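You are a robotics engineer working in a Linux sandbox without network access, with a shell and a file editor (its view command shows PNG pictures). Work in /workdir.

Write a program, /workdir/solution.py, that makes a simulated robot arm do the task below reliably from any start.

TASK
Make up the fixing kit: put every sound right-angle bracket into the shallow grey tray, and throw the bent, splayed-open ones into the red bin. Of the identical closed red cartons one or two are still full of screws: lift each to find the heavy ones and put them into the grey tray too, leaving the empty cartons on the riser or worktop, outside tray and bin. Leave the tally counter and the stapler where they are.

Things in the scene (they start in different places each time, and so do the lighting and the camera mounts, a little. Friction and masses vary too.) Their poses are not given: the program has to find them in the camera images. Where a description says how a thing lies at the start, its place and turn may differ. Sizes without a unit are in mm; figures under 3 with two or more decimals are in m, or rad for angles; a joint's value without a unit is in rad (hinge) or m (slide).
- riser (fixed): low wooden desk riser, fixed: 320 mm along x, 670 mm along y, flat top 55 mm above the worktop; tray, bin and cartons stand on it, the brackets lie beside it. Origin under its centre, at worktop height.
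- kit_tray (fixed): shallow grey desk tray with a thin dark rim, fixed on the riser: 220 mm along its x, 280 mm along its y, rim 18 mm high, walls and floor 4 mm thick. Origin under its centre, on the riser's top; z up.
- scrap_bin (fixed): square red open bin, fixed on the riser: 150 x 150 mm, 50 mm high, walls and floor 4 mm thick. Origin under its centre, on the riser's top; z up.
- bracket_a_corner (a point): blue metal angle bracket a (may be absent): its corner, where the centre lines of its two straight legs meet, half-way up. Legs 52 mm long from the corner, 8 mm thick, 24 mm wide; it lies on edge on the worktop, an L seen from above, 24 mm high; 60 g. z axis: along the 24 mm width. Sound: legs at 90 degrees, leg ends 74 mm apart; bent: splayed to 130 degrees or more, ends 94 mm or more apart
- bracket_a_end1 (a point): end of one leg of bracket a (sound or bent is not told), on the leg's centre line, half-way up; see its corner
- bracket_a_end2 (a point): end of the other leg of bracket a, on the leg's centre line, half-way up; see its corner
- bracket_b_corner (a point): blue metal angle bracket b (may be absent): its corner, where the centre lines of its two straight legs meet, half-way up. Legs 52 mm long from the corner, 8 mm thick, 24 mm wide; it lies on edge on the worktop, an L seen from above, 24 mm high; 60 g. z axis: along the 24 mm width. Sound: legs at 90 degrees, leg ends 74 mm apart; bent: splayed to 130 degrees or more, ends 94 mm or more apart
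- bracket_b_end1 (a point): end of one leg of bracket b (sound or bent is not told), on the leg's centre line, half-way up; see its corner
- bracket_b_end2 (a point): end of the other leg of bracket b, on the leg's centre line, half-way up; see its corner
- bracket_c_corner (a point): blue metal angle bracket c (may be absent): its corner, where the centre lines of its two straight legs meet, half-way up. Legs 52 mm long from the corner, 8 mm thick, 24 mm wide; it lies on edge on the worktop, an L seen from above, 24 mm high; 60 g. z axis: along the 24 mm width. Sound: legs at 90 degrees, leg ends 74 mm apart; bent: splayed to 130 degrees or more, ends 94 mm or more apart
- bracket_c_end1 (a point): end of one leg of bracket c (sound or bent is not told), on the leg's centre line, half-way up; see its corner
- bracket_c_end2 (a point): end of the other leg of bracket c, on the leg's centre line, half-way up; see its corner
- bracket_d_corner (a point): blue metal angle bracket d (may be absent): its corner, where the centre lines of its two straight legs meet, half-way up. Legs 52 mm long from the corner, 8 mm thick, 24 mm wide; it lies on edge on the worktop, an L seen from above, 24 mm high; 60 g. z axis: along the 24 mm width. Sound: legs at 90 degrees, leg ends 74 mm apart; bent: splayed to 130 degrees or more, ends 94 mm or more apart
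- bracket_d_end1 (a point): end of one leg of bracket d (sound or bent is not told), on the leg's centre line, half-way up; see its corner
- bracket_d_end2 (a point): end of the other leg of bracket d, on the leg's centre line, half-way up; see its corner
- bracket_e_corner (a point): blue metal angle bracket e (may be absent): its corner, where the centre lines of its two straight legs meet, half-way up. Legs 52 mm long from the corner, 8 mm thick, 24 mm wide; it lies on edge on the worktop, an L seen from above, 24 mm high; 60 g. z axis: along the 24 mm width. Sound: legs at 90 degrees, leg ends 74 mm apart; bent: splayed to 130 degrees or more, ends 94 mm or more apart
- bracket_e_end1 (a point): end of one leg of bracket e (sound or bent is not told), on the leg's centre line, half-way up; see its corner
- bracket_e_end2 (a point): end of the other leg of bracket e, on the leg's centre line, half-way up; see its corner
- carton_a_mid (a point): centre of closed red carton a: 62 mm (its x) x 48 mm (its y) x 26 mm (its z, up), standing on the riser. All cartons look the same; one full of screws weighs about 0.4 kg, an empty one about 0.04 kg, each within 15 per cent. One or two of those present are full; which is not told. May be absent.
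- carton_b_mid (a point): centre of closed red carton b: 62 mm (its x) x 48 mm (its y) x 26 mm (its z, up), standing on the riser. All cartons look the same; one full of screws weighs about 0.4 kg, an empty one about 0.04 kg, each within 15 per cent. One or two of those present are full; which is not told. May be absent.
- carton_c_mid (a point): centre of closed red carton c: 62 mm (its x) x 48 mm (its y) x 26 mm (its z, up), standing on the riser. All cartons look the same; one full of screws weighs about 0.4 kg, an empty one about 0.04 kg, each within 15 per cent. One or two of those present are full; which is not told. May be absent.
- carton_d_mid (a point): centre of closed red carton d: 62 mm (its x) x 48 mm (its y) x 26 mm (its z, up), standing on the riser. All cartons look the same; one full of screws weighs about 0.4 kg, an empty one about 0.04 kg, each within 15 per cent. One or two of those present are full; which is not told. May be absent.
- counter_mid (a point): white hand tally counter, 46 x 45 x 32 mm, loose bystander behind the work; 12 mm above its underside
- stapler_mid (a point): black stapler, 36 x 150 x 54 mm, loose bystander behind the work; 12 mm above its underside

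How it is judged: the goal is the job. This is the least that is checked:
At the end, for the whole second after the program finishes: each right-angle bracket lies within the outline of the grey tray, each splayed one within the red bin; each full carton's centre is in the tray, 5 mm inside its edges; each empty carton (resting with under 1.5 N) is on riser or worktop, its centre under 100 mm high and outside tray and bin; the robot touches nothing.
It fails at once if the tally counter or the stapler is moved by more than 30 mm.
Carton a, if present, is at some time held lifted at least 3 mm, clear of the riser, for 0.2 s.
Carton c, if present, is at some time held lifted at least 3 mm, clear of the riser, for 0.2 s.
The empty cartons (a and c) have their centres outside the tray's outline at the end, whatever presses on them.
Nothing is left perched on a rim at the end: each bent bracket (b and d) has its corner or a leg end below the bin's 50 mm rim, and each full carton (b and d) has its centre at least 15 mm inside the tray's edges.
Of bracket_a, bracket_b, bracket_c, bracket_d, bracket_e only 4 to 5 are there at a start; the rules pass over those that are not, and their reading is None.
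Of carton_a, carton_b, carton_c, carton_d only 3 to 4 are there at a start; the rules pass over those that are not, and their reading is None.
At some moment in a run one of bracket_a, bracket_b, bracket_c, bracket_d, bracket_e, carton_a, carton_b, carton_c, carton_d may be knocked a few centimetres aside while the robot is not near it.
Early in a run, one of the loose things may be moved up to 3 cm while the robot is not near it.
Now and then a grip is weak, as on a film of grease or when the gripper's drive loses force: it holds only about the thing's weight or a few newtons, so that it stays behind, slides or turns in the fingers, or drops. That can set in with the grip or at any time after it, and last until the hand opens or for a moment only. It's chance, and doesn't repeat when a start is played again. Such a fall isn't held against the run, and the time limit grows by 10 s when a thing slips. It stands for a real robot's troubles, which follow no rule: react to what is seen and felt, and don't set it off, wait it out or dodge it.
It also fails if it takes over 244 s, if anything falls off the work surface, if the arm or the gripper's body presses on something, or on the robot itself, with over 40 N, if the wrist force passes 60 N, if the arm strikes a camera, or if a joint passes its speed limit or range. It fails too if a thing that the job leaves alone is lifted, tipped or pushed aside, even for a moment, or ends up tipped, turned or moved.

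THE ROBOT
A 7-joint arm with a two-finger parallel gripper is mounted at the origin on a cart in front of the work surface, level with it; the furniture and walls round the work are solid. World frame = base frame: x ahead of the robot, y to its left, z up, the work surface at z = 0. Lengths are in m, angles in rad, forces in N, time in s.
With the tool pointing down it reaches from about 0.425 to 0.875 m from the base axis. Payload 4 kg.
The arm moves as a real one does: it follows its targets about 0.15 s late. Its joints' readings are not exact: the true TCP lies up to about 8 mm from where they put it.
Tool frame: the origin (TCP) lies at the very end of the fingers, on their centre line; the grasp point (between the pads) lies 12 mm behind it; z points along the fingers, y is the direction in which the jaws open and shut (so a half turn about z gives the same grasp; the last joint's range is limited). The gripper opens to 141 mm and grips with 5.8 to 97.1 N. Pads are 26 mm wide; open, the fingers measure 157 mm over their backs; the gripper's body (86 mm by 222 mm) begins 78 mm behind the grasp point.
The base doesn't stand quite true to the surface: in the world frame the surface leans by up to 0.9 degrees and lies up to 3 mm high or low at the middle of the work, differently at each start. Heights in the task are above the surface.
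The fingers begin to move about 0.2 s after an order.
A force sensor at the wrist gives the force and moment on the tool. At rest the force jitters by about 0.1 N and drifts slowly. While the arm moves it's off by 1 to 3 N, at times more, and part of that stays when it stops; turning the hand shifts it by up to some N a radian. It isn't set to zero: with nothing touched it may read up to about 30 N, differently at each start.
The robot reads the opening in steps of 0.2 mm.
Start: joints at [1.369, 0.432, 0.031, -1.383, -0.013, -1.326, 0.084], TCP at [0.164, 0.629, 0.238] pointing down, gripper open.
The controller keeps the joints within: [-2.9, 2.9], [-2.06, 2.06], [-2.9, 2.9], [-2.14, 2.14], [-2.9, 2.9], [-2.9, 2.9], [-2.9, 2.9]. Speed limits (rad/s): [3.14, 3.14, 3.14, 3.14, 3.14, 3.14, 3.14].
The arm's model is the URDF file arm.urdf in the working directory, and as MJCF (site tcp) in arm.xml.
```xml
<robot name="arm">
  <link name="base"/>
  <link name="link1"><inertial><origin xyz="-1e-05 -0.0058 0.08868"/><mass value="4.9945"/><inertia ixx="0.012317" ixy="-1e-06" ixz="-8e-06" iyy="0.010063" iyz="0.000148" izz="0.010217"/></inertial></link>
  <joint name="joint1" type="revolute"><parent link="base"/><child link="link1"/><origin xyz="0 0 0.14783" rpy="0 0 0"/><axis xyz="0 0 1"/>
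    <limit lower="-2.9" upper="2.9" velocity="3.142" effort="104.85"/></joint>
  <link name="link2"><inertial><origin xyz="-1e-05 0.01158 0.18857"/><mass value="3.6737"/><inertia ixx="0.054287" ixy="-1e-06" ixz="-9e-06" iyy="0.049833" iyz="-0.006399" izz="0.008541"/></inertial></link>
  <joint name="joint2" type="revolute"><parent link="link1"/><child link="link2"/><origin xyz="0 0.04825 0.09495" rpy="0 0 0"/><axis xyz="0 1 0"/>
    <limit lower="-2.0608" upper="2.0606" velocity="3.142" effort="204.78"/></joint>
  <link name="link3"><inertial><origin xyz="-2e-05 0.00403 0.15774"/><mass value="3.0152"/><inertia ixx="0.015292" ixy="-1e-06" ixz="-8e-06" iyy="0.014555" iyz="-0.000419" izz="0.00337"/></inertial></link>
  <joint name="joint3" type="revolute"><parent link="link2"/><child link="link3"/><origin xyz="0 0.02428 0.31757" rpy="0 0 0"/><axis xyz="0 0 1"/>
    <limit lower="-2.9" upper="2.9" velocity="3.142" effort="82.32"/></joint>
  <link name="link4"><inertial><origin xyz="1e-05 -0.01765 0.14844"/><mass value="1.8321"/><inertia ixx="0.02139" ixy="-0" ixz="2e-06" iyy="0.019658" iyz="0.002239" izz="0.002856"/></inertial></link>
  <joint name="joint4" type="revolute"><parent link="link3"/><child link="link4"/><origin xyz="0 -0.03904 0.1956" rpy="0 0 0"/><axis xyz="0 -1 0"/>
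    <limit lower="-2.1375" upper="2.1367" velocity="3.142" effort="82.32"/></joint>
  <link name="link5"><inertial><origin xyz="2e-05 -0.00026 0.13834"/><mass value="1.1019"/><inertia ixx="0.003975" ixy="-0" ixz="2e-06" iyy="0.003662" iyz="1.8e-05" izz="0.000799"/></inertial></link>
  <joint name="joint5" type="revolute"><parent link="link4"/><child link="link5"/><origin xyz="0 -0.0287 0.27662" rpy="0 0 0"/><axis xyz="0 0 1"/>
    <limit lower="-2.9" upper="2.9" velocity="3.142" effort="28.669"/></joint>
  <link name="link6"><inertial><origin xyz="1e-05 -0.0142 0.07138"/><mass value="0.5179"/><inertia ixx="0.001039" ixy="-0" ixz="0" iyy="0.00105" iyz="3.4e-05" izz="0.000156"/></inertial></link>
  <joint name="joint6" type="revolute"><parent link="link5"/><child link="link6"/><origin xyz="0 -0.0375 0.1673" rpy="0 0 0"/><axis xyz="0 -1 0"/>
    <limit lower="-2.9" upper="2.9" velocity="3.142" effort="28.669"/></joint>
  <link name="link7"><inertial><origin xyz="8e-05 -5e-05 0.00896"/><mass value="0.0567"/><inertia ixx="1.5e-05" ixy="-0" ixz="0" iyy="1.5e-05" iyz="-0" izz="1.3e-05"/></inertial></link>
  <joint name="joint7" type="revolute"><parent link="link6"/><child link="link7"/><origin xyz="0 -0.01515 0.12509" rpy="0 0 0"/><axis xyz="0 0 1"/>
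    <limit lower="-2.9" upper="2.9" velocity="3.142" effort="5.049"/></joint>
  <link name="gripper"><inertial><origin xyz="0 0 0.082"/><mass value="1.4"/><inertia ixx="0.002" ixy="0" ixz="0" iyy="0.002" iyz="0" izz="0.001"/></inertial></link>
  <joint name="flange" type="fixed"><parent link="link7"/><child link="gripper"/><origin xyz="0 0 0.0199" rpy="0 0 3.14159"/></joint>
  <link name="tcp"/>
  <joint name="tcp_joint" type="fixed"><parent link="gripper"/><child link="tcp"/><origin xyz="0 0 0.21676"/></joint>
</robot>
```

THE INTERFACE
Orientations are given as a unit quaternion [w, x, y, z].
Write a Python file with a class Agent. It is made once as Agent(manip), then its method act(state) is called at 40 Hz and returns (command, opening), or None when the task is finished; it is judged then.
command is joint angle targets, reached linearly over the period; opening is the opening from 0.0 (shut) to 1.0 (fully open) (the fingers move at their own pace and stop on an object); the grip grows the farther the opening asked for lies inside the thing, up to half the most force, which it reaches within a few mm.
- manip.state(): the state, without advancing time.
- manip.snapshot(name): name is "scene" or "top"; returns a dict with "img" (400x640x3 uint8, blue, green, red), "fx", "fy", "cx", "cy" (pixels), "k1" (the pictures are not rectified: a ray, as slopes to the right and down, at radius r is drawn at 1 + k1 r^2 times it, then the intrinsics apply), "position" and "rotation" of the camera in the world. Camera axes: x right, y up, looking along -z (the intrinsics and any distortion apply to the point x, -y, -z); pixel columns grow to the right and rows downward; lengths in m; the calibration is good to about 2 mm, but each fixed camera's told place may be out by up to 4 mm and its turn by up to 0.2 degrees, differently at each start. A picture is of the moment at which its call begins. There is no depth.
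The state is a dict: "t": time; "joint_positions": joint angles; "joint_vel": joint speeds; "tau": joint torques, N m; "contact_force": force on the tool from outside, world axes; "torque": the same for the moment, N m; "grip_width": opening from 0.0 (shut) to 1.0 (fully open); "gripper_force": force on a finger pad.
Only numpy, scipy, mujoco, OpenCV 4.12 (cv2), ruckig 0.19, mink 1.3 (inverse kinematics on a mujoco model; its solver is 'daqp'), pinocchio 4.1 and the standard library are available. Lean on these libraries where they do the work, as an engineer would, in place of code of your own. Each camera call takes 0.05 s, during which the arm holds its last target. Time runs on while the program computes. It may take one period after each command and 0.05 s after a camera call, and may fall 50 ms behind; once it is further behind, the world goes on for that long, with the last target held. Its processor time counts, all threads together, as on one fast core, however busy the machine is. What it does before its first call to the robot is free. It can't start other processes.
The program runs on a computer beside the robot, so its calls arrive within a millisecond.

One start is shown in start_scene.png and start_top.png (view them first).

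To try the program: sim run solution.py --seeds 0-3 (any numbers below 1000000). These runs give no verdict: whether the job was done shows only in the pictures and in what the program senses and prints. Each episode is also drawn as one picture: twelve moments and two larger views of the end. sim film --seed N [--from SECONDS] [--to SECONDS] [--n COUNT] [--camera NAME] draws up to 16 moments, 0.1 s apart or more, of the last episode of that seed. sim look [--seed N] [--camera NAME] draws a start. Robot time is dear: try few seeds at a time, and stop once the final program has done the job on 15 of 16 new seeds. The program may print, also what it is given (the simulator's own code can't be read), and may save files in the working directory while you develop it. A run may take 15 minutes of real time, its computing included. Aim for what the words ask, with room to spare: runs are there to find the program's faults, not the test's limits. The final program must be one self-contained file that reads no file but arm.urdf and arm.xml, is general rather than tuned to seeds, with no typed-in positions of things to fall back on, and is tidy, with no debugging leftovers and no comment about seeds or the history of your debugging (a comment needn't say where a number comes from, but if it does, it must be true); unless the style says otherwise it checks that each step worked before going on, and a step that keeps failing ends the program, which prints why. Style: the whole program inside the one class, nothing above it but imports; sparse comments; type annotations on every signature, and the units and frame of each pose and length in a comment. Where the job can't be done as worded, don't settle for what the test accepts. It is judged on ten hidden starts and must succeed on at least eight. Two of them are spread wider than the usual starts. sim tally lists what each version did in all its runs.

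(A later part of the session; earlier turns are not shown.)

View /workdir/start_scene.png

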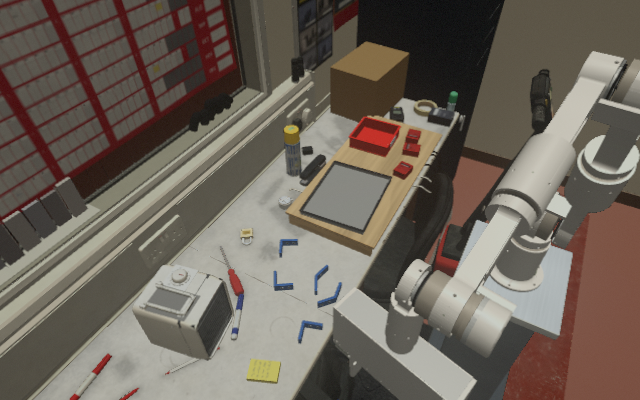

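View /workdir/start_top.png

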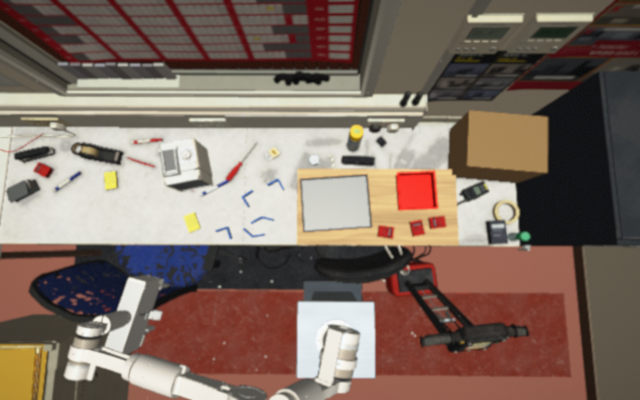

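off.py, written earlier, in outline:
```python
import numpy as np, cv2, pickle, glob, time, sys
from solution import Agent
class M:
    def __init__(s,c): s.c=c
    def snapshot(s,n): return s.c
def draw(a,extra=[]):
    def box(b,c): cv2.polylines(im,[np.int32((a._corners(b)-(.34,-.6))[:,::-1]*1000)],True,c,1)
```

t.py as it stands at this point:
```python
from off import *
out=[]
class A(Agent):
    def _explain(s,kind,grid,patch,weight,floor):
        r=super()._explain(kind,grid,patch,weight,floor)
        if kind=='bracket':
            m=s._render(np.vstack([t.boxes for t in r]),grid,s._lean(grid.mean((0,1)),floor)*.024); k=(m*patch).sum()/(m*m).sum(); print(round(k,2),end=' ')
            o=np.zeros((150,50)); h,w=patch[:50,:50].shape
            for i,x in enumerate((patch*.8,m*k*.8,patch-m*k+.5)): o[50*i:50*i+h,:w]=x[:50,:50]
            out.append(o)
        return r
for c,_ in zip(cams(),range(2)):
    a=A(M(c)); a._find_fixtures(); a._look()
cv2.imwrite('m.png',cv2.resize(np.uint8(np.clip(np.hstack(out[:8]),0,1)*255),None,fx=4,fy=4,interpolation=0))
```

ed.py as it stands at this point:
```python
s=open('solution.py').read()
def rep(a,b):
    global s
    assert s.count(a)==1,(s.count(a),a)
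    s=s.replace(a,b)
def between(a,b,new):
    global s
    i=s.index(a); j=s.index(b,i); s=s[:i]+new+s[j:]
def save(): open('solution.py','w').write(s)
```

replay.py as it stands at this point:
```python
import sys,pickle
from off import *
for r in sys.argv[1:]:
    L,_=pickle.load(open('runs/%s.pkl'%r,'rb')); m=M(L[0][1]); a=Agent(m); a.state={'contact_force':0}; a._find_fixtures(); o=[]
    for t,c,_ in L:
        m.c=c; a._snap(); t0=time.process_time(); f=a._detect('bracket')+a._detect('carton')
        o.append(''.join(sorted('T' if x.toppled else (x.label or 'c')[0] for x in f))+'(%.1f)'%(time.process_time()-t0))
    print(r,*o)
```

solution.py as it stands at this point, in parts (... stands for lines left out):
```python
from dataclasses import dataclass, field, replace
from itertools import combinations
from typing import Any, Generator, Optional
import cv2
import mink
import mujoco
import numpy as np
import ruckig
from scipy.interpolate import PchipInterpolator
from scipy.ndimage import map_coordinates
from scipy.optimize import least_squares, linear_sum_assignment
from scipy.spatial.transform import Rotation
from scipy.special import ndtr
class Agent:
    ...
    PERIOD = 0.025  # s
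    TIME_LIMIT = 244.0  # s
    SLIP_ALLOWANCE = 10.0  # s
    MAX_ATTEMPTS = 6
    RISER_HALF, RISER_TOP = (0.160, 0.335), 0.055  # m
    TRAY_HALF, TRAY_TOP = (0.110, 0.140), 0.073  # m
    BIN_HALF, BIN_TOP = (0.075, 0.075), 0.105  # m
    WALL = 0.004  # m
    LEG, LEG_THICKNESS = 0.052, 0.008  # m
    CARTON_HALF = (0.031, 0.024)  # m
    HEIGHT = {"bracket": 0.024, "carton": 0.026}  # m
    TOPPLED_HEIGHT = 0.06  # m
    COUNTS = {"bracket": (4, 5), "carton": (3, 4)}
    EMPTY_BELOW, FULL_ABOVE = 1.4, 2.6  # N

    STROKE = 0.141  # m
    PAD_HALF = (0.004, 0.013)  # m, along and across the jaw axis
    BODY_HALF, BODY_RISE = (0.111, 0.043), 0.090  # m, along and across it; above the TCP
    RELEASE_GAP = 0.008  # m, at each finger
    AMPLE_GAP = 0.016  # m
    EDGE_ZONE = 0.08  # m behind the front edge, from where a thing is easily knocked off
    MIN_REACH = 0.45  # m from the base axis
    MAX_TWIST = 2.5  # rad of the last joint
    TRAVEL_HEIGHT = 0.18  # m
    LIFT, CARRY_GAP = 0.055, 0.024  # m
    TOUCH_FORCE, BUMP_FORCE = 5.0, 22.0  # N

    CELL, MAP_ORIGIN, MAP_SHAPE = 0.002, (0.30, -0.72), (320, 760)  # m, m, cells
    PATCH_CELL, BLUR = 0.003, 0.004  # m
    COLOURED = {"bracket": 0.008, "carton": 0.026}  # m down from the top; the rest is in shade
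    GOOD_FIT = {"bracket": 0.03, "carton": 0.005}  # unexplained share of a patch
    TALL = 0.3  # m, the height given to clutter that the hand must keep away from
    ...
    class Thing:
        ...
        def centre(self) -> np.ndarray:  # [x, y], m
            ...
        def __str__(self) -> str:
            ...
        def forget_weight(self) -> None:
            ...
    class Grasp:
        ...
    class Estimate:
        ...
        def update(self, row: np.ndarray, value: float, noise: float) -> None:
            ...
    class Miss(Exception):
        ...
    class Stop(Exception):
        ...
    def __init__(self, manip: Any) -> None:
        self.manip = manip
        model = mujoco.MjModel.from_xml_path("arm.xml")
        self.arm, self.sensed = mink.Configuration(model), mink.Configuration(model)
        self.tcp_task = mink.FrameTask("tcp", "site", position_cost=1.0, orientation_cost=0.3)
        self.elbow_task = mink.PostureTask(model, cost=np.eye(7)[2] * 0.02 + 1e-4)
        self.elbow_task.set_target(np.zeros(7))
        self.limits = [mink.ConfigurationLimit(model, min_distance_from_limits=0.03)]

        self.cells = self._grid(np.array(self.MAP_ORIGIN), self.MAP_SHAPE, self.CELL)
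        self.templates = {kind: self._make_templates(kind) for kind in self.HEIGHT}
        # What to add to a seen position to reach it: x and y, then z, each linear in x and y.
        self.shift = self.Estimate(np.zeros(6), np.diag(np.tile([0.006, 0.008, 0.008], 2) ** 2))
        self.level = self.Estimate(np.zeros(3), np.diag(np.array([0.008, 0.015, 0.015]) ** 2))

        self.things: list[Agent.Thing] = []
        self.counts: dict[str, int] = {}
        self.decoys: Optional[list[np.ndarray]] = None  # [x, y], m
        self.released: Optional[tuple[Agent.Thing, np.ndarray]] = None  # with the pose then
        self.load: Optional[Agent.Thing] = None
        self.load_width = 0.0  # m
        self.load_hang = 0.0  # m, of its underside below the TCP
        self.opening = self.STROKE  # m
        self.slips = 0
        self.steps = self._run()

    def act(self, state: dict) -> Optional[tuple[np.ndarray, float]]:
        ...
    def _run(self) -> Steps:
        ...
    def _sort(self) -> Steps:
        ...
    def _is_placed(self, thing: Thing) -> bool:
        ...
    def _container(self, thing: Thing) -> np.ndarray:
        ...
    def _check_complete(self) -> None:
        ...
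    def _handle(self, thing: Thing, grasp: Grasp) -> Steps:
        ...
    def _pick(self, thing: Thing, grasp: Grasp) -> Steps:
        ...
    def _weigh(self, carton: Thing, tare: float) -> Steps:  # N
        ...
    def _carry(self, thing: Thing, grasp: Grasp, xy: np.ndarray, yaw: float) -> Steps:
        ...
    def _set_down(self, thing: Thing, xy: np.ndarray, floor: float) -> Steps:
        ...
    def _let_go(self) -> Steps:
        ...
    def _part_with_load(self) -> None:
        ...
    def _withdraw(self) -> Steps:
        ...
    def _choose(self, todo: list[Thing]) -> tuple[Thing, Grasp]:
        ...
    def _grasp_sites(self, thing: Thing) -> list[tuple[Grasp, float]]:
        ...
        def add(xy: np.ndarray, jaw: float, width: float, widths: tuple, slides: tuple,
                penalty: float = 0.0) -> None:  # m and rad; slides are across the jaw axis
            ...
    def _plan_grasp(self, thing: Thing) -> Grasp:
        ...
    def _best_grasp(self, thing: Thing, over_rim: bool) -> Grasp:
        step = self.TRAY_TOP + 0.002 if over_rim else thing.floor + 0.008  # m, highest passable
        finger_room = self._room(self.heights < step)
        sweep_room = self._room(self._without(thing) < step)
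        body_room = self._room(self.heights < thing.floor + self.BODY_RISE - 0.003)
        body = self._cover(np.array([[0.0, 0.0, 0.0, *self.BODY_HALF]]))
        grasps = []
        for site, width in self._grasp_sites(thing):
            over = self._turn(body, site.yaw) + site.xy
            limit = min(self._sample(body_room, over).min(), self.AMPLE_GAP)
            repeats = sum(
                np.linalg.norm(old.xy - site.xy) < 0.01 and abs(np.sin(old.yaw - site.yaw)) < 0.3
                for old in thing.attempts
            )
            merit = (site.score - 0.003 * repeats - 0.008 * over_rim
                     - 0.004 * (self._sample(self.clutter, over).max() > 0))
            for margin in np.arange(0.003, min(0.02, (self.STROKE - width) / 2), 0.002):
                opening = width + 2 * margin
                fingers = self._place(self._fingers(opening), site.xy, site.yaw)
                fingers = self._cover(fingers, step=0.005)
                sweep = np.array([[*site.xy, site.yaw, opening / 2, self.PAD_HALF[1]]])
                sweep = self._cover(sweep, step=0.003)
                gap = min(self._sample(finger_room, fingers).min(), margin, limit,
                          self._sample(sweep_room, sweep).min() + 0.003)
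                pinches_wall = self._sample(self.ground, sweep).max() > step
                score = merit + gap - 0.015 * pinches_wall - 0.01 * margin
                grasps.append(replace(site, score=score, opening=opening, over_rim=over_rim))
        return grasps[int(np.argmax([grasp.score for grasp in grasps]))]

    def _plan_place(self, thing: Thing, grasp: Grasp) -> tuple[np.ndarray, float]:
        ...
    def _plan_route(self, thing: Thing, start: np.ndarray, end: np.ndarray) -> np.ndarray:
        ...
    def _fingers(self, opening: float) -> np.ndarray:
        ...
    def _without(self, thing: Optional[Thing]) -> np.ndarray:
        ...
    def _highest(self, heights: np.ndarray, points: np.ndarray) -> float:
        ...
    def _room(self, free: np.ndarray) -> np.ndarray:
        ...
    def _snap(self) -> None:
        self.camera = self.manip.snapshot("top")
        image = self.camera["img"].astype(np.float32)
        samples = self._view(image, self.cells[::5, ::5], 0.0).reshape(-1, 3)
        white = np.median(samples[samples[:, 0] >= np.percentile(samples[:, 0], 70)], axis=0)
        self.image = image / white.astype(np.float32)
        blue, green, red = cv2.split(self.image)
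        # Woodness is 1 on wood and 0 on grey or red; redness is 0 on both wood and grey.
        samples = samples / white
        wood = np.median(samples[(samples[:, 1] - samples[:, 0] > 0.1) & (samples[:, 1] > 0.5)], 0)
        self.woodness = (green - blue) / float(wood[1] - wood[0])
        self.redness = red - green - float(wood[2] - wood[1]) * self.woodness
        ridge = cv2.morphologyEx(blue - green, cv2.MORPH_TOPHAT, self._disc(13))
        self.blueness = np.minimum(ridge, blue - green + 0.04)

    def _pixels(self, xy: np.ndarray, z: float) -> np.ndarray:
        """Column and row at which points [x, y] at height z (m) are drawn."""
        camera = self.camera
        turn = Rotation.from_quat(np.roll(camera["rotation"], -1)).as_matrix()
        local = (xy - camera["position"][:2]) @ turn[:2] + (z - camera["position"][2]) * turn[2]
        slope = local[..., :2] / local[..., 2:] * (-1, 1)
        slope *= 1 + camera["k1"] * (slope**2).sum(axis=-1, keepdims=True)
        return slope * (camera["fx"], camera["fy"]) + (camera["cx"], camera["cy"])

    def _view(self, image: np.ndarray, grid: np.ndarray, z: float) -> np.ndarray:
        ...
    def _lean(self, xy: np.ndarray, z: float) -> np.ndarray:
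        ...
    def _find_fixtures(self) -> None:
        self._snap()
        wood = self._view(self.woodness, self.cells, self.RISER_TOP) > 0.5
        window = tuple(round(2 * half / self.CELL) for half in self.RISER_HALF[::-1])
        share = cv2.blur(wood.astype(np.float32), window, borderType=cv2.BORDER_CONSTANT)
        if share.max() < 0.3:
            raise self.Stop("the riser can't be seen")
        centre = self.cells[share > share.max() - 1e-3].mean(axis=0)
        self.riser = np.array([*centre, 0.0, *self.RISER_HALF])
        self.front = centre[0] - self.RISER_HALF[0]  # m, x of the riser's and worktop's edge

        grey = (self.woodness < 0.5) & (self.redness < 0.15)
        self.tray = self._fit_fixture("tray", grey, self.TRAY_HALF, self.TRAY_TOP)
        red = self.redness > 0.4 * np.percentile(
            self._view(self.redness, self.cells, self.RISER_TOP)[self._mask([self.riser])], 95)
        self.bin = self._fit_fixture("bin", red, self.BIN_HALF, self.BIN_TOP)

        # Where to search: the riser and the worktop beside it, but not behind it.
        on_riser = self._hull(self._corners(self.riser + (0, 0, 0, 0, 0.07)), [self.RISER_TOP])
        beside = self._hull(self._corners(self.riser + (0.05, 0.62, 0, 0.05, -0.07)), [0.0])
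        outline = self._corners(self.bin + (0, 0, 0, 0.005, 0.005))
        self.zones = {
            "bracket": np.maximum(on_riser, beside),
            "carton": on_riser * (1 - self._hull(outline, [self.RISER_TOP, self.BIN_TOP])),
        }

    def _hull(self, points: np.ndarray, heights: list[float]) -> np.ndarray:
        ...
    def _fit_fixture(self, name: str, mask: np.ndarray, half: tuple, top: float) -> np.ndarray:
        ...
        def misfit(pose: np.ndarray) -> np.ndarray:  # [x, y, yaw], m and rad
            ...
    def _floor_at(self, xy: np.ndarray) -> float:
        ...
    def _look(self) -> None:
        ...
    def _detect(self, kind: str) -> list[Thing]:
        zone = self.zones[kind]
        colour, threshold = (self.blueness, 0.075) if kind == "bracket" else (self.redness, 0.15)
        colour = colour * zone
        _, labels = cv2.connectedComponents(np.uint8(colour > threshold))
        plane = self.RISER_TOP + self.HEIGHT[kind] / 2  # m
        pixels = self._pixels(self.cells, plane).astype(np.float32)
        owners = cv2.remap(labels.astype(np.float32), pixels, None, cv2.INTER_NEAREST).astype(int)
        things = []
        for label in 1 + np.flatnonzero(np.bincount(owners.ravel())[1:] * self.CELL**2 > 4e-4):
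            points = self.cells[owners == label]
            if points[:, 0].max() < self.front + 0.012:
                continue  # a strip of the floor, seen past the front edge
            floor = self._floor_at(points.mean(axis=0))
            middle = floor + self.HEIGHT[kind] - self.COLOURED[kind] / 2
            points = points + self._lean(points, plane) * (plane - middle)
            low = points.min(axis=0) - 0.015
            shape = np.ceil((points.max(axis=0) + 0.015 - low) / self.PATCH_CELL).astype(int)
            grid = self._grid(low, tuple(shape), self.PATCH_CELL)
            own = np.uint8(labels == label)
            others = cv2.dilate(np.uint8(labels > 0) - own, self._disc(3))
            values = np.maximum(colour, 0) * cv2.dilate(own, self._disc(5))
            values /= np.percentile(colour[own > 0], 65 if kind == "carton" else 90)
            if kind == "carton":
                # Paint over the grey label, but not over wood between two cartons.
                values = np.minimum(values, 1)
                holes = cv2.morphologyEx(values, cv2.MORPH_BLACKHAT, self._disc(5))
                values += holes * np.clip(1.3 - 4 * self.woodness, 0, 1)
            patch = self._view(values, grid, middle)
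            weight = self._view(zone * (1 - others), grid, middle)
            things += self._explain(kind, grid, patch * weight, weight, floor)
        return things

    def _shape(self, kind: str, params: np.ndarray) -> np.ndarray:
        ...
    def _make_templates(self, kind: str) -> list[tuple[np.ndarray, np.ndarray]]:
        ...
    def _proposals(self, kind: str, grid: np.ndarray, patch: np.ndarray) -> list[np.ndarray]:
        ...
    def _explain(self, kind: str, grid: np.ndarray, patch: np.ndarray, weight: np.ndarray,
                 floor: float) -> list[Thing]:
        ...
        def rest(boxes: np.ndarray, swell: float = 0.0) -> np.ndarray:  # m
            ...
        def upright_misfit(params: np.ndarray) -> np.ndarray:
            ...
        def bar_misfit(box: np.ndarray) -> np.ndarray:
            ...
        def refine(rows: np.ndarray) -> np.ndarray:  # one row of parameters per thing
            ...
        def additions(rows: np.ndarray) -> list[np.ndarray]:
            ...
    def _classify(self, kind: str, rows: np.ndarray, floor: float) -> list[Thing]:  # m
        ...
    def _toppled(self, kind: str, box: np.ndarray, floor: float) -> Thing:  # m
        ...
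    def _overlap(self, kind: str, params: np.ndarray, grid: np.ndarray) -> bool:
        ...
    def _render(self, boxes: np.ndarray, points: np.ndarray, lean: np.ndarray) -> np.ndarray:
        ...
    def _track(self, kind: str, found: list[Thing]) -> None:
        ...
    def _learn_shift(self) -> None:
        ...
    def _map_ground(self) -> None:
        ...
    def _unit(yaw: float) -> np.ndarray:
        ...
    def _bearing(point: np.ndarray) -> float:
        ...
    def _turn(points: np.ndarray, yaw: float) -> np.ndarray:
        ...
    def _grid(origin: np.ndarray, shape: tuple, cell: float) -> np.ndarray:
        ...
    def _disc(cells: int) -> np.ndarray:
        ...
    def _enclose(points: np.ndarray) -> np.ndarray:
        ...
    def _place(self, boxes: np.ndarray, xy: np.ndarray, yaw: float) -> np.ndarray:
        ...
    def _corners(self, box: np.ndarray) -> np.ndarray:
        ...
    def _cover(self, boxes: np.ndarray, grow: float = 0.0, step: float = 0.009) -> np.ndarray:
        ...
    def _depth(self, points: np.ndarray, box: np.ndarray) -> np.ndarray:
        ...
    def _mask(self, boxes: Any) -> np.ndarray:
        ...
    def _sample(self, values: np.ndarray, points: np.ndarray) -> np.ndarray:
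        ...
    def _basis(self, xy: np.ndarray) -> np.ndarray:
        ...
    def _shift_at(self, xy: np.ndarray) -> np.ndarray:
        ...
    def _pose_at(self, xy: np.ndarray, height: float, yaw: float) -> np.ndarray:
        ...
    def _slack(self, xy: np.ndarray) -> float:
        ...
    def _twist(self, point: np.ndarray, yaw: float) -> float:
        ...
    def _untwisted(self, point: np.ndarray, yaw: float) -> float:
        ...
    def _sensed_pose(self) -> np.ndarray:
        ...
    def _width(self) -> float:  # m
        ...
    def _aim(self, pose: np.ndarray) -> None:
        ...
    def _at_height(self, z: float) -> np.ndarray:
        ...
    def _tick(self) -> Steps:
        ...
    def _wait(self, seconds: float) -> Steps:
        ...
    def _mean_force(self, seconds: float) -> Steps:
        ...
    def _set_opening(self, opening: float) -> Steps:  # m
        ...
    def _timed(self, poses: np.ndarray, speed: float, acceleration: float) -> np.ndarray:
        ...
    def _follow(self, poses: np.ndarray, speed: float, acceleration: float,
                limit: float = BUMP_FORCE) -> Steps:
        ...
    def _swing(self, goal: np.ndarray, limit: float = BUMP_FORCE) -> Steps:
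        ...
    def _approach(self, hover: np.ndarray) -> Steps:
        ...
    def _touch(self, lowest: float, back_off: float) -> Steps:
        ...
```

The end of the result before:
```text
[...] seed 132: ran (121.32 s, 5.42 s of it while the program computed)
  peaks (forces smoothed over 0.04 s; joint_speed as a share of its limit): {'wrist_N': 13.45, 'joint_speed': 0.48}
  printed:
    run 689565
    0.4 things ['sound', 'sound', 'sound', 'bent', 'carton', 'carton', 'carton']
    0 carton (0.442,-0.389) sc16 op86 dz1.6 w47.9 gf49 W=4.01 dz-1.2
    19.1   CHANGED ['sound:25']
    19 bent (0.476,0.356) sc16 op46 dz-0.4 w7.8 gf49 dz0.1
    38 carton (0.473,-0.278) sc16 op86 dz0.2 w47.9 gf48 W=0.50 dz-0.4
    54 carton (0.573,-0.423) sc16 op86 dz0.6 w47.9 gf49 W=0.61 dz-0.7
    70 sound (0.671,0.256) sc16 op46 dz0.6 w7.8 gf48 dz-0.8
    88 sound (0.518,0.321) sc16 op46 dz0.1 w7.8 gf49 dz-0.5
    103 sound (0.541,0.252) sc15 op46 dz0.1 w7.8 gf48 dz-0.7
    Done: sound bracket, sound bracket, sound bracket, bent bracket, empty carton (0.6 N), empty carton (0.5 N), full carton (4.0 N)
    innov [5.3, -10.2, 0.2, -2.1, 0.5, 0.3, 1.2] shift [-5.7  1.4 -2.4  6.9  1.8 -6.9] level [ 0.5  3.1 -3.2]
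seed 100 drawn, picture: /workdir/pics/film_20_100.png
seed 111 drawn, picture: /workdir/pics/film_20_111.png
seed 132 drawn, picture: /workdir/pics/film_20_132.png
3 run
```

```bash
cd /workdir; export OMP_NUM_THREADS=1; cat > t.py <<'E'
from off import *
rows=[]
for r,i in (('689756',-1),('689756',0),('933176',-1),('933322',7),('709183',-1),('475427',8)):
    L,_=pickle.load(open('runs/%s.pkl'%r,'rb')); m=M(L[0][1]); a=Agent(m); a._find_fixtures(); m.c=L[i][1]; a._snap()
    c=(slice(150,260),slice(200,470)); B,G,R=cv2.split(a.image)
    rows.append(np.hstack([m.c['img'][c],cv2.cvtColor(np.uint8(np.clip(a.blueness[c]*1000,0,255)),8)]))
cv2.imwrite('m.png',cv2.resize(np.vstack(rows),None,fx=3,fy=3,interpolation=0))
E
python3 t.py
```

View /workdir/m.png

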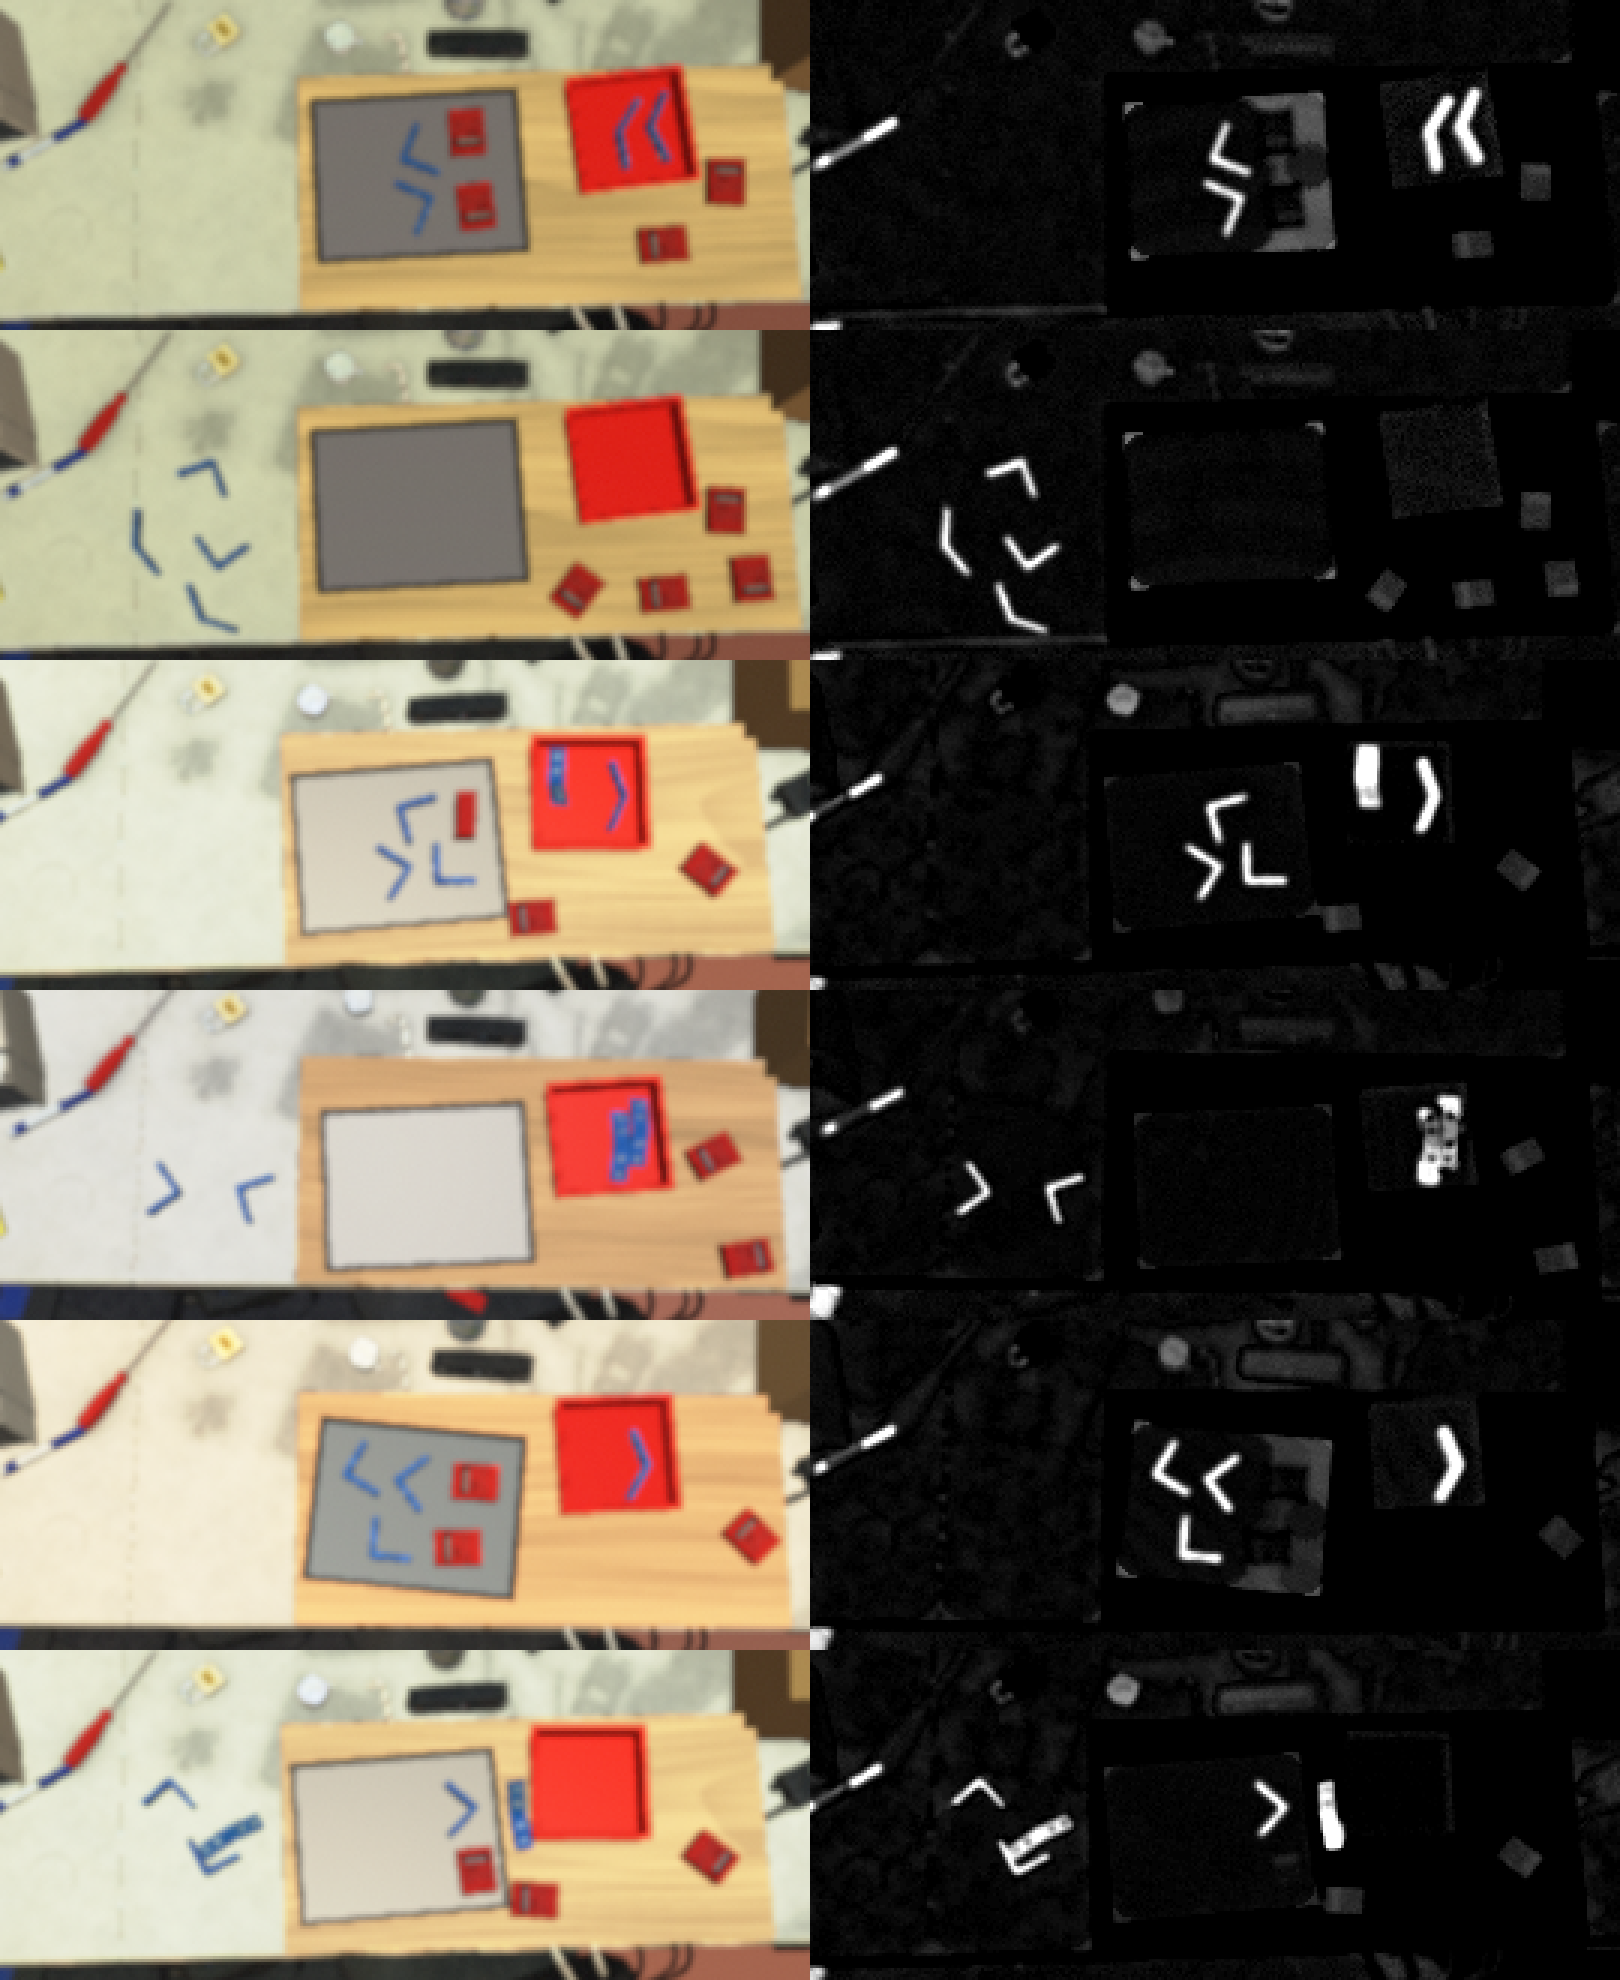

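```bash
cd /workdir; python3 - <<'E'
import ed
from ed import *
between('''        ridge = cv2.morphologyEx(blue''','''    def _pixels''','''        self.blueness = blue - green

''')
rep('''        self.zones = {''','''        self.on_tray = self._hull(self._corners(self.tray), [self.RISER_TOP, self.TRAY_TOP])
        self.zones = {''')
rep('''        colour, threshold = (self.blueness, 0.1) if kind == "bracket" else (self.redness, 0.15)
        colour = colour * zone
''','''        colour, threshold = (self.blueness, 0.085) if kind == "bracket" else (self.redness, 0.17)
        tray_tint = max(np.median(colour[self.on_tray > 0]), 0)
        colour = (colour - tray_tint * self.on_tray) * zone
''')
rep('''                continue  # a strip of the floor, seen past the front edge
''','''                continue  # a strip of the floor, seen past the front edge
            if colour[labels == label].max() < 1.6 * threshold:
                continue
''')
rep('''self.Estimate(np.zeros(6), np.diag(np.tile([0.006, 0.008, 0.008], 2) ** 2))''','''self.Estimate(np.array([-0.003, 0.0, -0.005, 0.006, 0.0, -0.005]),
                                   np.diag(np.tile([0.0055, 0.006, 0.006], 2) ** 2))''')
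rep('''    AMPLE_GAP = 0.016  # m
''','')
rep('''        grasps = []
        for site, width''','''        ample = 0.013 + 1.5 * np.sqrt(self.shift.cov.diagonal()[[0, 3]].max())  # m
        grasps = []
        for site, width''')
rep(".min(), self.AMPLE_GAP)",".min(), ample)")
rep("min(0.02, (self.STROKE","min(0.024, (self.STROKE")
save()
E
export OMP_NUM_THREADS=1; python3 many.py;  python3 replay.py 689756 709183 933115 933176 475427 297522 475488 475516 933322| sed 's/(0.[0-9]*)//g'; python3 synth.py 0 2 2>&1| grep -i bad
cat > t.py <<'E'
exec(open('synth.py').read().split('N=int')[0]); rng=np.random.default_rng(0)
for ang in (90,135):
  for th in (0,.7,2,4):
    bs=a._shape('bracket',np.r_[.46,-.33,th,th+np.radians(ang)]); m.c=dict(c0,img=paint([('bracket',bs,.055,.024)])); a._snap()
    print([(t.label,t.toppled,round(np.linalg.norm(t.centre-bs[:,:2].mean(0))*1e3)) for t in a._detect('bracket')],a.blueness[205:245,390:440].max().round(2))
E
python3 t.py
```

```text
100 3 2 3  1 14 | 101 3 2 3  1 15 | 102 2 2 3  1 10 | 103 2 2 3  1 15 | 104 3 2 4  1 15 | 105 3 1 4  1 15 | 106 3 2 3  1 14 | 107 3 2 4  1 15 | 108 2 2 4  2 15 | 109 3 2 4  1 12 | 110 3 2 4  1 15 | 111 2 2 4  1 8 | 112 3 2 4  1 15 | 113 3 2 4  2 12 | 114 3 2 3  1 15 | 115 3 2 4  1 10 | 116 3 2 4  1 13 | 117 2 2 3  2 14 | 118 2 2 4  1 14 | 119 2 2 4  1 10 | 120 2 2 3  1 15 | 121 2 2 4  1 14 | 122 2 2 3  1 10 | 123 2 2 3  1 10 | 124 4 1 3  1 10 | 125 3 2 3  1 15 | 126 3 2 4  1 15 | 127 3 2 4  1 14 | 128 2 2 3  1 11 | 129 3 2 3  1 9 | 130 3 1 4  1 15 | 131 3 2 3  1 15 | 132 3 1 3  1 12 | 133 2 2 4  1 12 | 134 3 1 3  1 15 | 135 4 1 4  2 11 | 136 3 2 4  1 13 | 137 3 2 4  1 13 | 138 3 2 4  1 10 | 139 2 2 4  1 12 | 140 3 1 4  1 14 | 141 4 2 4  2 15 | 142 3 2 4  1 14 | 143 3 2 4  1 14 | 144 3 2 3  1 15 | 145 3 1 3  1 15 | 146 3 2 4  1 14 | 147 3 2 4  1 15 | 148 3 2 4  1 13 | 149 3 2 4  1 8 | 150 3 1 3  1 15 | 151 3 1 4  2 13 | 152 3 2 3  1 14 | 153 3 1 3  1 15 | 154 2 2 3  1 15 | 155 3 1 3  1 12 | 156 3 2 3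  2 11 | 157 3 2 4  1 14 | 158 3 1 3  1 14 | 159 3 2 4  1 10 | 
[ 0.8  -0.05 -0.44 -0.04  0.    0.63  0.34  0.03]
[1.1  0.1  0.15 0.11 0.01 0.93 0.59 0.25]
689756 Tbbccccss Tbbccccss Tbbccccss Tbbcccccccss(3.9) Tbbcccccccss(4.1) Tbbccccccccccss(6.5) Tbbcccccccccss(6.2) Tbbccccccccccss(6.9) TTbbccccccccss(6.5) Tbbccccccccccss(6.9) Tbbccccccccccss(6.9)
709183 TTbcccsss TTbcccsss TTbcccsss TTbcccsss TTbcccsss TTbcccsss TTbcccsss TTbcccsss TTbcccsss TTbcccsss
933115 Tbbcccsss Tbbcccsss Tbbcccsss Tbbcccsss Tbbcccsss TTbcccsss TTbcccsss TTbcccsss TTbcccsss TTbcccsss TTbcccsss TTbcccsss TTbcccsss
933176 TTTbbcccsss TTTbbcccsss TTTbcccsss TTTbcccsss TTTbcccsss TTTbcccsss TTTTTbccsss TTTTbccsss TTTTbccsss TTTTbccsss TTTTbccsss TTTTbccsss TTTTbccsss
475427 TTTbbcccsss Tbbcccsss TTTbcccsss TTTTcccsss TTTcccsss TTTTcccsss TTTcccsss TTTTcccsss TTTTcccsss TTTTcccsss TTTcccsss TTTcccsss TTTTcccsss TTTcccsss
297522 Tbbccccsss Tbbccccsss Tbbccccsss Tbbccccsss Tbbccccsss Tbbccccsss Tbbccccsss Tbbccccsss Tbbccccsss Tbbccccsss Tbbccccsss Tbbccccsss
475488 Tbcccsss Tbcccsss TTcccsss TTcccsss TTcccsss TTcccsss TTcccsss TTTcccss TTTcccss TTTcccss TTTcccss TTTcccss TTTcccss TTTcccss TTTcccss TTTcccss
475516 Tbbcccsss Tbbcccsss TTbcccsss TTTcccsss TTTcccsss TTTcccsss TTTcccsss TTTcccsss TTTcccsss TTTcccsss TTTcccsss TTTcccsss TTTcccsss TTTcccsss TTTcccsss TTTcccsss TTTcccsss
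933322 TTbbcccss TTbbcccss TTTbcccss TTTbcccss TTTbccss TTbccss TTbccss Tcccccsss(2.2) Tcccccss(1.8) Tcccccsss(2.2) Tcccccsss(2.1) TTcccss(1.7) TTccss(1.7) Tcccccss(1.6) Tcccccss(1.9) TTcccccss(2.1) TTcccss(1.8) TTcccss(1.8) TTTTccss TTTccss TTTccss
16 BAD [1 1 2 2] 5 0.9s [1, 2, 5, 11, 14]
bad 1
[(None, True, 1017), (None, True, 831), ('sound', False, 2)] 0.36
[(None, True, 1019), (None, True, 829), ('sound', False, 2)] 0.34
[(None, True, 1035), (None, True, 844), ('sound', False, 1)] 0.35
[(None, True, 1044), (None, True, 862), ('sound', False, 1)] 0.35
[(None, True, 1027), (None, True, 837), ('bent', False, 1)] 0.35
[(None, True, 1026), (None, True, 838), ('bent', False, 1)] 0.34
[(None, True, 1039), (None, True, 848), ('bent', False, 1)] 0.34
[(None, True, 1042), (None, True, 853), ('bent', False, 1)] 0.34
Traceback (most recent call last):
  File "<stdin>", line 8, in <module>
  File "/workdir/ed.py", line 4, in rep
    assert s.count(a)==1,(s.count(a),a)
           ^^^^^^^^^^^^^
AssertionError: (0, '        colour, threshold = (self.blueness, 0.1) if kind == "bracket" else (self.redness, 0.15)\n        colour = colour * zone\n')
```

```bash
cd /workdir; python3 - <<'E'
import ed
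from ed import *
between('''        ridge = cv2.morphologyEx(blue''','''    def _pixels''','''        self.blueness = blue - green

''')
rep('''        self.zones = {''','''        self.on_tray = self._hull(self._corners(self.tray), [self.RISER_TOP, self.TRAY_TOP])
        self.zones = {''')
rep('''        colour, threshold = (self.blueness, 0.075) if kind == "bracket" else (self.redness, 0.15)
        colour = colour * zone
''','''        colour, threshold = (self.blueness, 0.09) if kind == "bracket" else (self.redness, 0.17)
        tray_tint = max(float(np.median(colour[self.on_tray > 0])), 0.0)
        colour = (colour - tray_tint * self.on_tray) * zone
''')
rep('''                continue  # a strip of the floor, seen past the front edge
''','''                continue  # a strip of the floor, seen past the front edge
            if colour[labels == label].max() < 1.6 * threshold:
                continue
''')
rep('''self.Estimate(np.zeros(6), np.diag(np.tile([0.006, 0.008, 0.008], 2) ** 2))''','''self.Estimate(np.array([-0.003, 0.0, -0.005, 0.006, 0.0, -0.005]),
                                   np.diag(np.tile([0.0055, 0.006, 0.006], 2) ** 2))''')
rep('''    AMPLE_GAP = 0.016  # m
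''','')
rep('''        grasps = []
        for site, width''','''        ample = 0.013 + 1.5 * np.sqrt(self.shift.cov.diagonal()[[0, 3]].max())  # m
        grasps = []
        for site, width''')
rep(".min(), self.AMPLE_GAP)",".min(), ample)")
rep("min(0.02, (self.STROKE","min(0.024, (self.STROKE")
save()
E
export OMP_NUM_THREADS=1; python3 many.py;  python3 replay.py 689756 709183 933115 933176 475427 297522 475488 475516 933322| sed 's/(0.[0-9]*)//g'; python3 synth.py 0 2 2>&1| grep -i bad; python3 t.py
```

```text
100 3 2 3  1 14 | 101 3 2 3  1 16 | 102 2 2 3  1 10 | 103 2 2 3  1 19 | 104 3 2 4  1 16 | 105 3 1 4  1 18 | 106 3 2 3  1 14 | 107 3 2 4  1 18 | 108 2 2 4  1 18 | 109 3 2 4  1 14 | 110 3 2 4  1 16 | 111 2 2 4  1 8 | 112 3 2 4  1 16 | 113 3 2 4  1 12 | 114 3 2 3  1 18 | 115 3 2 4  1 10 | 116 3 2 4  1 15 | 117 2 2 3  1 17 | 118 2 2 4  1 17 | 119 2 2 4  1 10 | 120 2 2 3  1 18 | 121 2 2 4  1 14 | 122 2 2 3  1 10 | 123 2 2 3  1 10 | 124 3 1 3  1 18 | 125 3 2 3  1 18 | 126 3 2 4  1 18 | 127 3 2 4  1 14 | 128 2 2 3  1 15 | 129 3 2 3  1 8 | 130 3 1 4  1 18 | 131 3 2 3  1 17 | 132 3 1 3  1 12 | 133 2 2 4  1 12 | 134 3 1 3  1 18 | 135 3 1 4  1 13 | 136 3 2 4  1 15 | 137 3 2 4  1 13 | 138 3 2 4  1 10 | 139 2 2 4  1 14 | 140 3 1 4  1 16 | 141 2 2 4  1 19 | 142 3 2 4  1 14 | 143 3 2 4  1 17 | 144 3 2 3  1 18 | 145 3 1 3  1 14 | 146 3 2 4  1 14 | 147 3 2 4  1 15 | 148 3 2 4  1 13 | 149 3 2 4  1 8 | 150 3 1 3  1 18 | 151 3 1 4  1 13 | 152 3 2 3  1 18 | 153 3 1 3  1 18 | 154 2 2 3  1 16 | 155 3 1 3  1 14 | 156 3 2 3  1 12 | 157 3 2 4  1 17 | 158 3 1 3  1 15 | 159 3 2 4  1 10 | 
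[ 0.8  -0.05 -0.44 -0.04 -0.03  0.63  0.34  0.12]
[1.1  0.1  0.15 0.11 0.09 0.93 0.6  0.24]
689756 Tbbccccss Tbbccccss Tbbccccss Tbbccccss Tbbccccss Tbbccccss Tbbccccss Tbbccccss Tbbccccss Tbbccccss Tbbccccss
709183 Tbcccsss Tbcccsss Tbcccsss Tbcccsss Tbcccsss Tbcccsss Tbcccsss Tbcccsss Tbcccsss Tbcccsss
933115 Tbbcccsss Tbbcccsss Tbbcccsss Tbbcccsss Tbbcccsss TTbcccsss TTbcccsss TTbcccsss TTbcccsss TTbcccsss TTbcccsss TTbcccsss TTbcccsss
933176 Tbbcccsss Tbbcccsss TTbcccsss TTbcccsss TTbcccsss TTbcccsss TTTbccsss TTTbccsss TTTbccsss TTTbccsss TTTbccsss TTTbccsss TTTbccsss
475427 Tbbcccsss Tbbcccsss Tbbcccsss(1.4) TTbcccsss(1.4) TTbcccsss(1.4) TTbcccsss(1.5) TTTcccsss(1.1) TTbcccsss(1.5) TTbcccsss(1.4) TTbcccsss(1.5) TTTcccsss(1.1) TTTcccsss TTTcccsss TTTcccsss
297522 Tbbccccsss Tbbccccsss Tbbccccsss Tbbccccsss Tbbccccsss Tbbccccsss Tbbccccsss Tbbccccsss Tbbccccsss Tbbccccsss Tbbccccsss Tbbccccsss
475488 Tbcccsss Tbcccsss TTcccsss TTcccsss TTcccsss TTcccsss TTcccsss TTTcccss TTTcccss TTTcccss TTTcccss TTTcccss TTTcccss TTTcccss TTTcccss TTTcccss
475516 Tbbcccsss Tbbcccsss TTbcccsss TTTcccsss TTTcccsss TTTcccsss TTTcccsss TTTcccsss TTTcccsss TTTcccsss TTTcccsss TTTcccsss TTTcccsss TTTcccsss TTTcccsss TTTcccsss TTTcccsss
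933322 Tbbcccss Tbbcccss TTbcccss TTbcccss TTbccss TTbccss TTbccss TTcccss(4.2) TTcccss(4.1) TTTccss(3.4) TTcccss(4.3) TTccccss TTccccss TTcccss(4.2) TTccccss TTccccss TTccccss TTccccss TTTccss TTTccss TTTccss
bad 0
[(None, True, 831), ('sound', False, 2)] 0.32
[(None, True, 829), ('sound', False, 2)] 0.3
[(None, True, 843), ('sound', False, 1)] 0.31
[(None, True, 862), ('sound', False, 1)] 0.31
[(None, True, 836), ('bent', False, 1)] 0.31
[(None, True, 838), ('bent', False, 1)] 0.3
[(None, True, 848), ('bent', False, 1)] 0.3
[(None, True, 853), ('bent', False, 1)] 0.3
```

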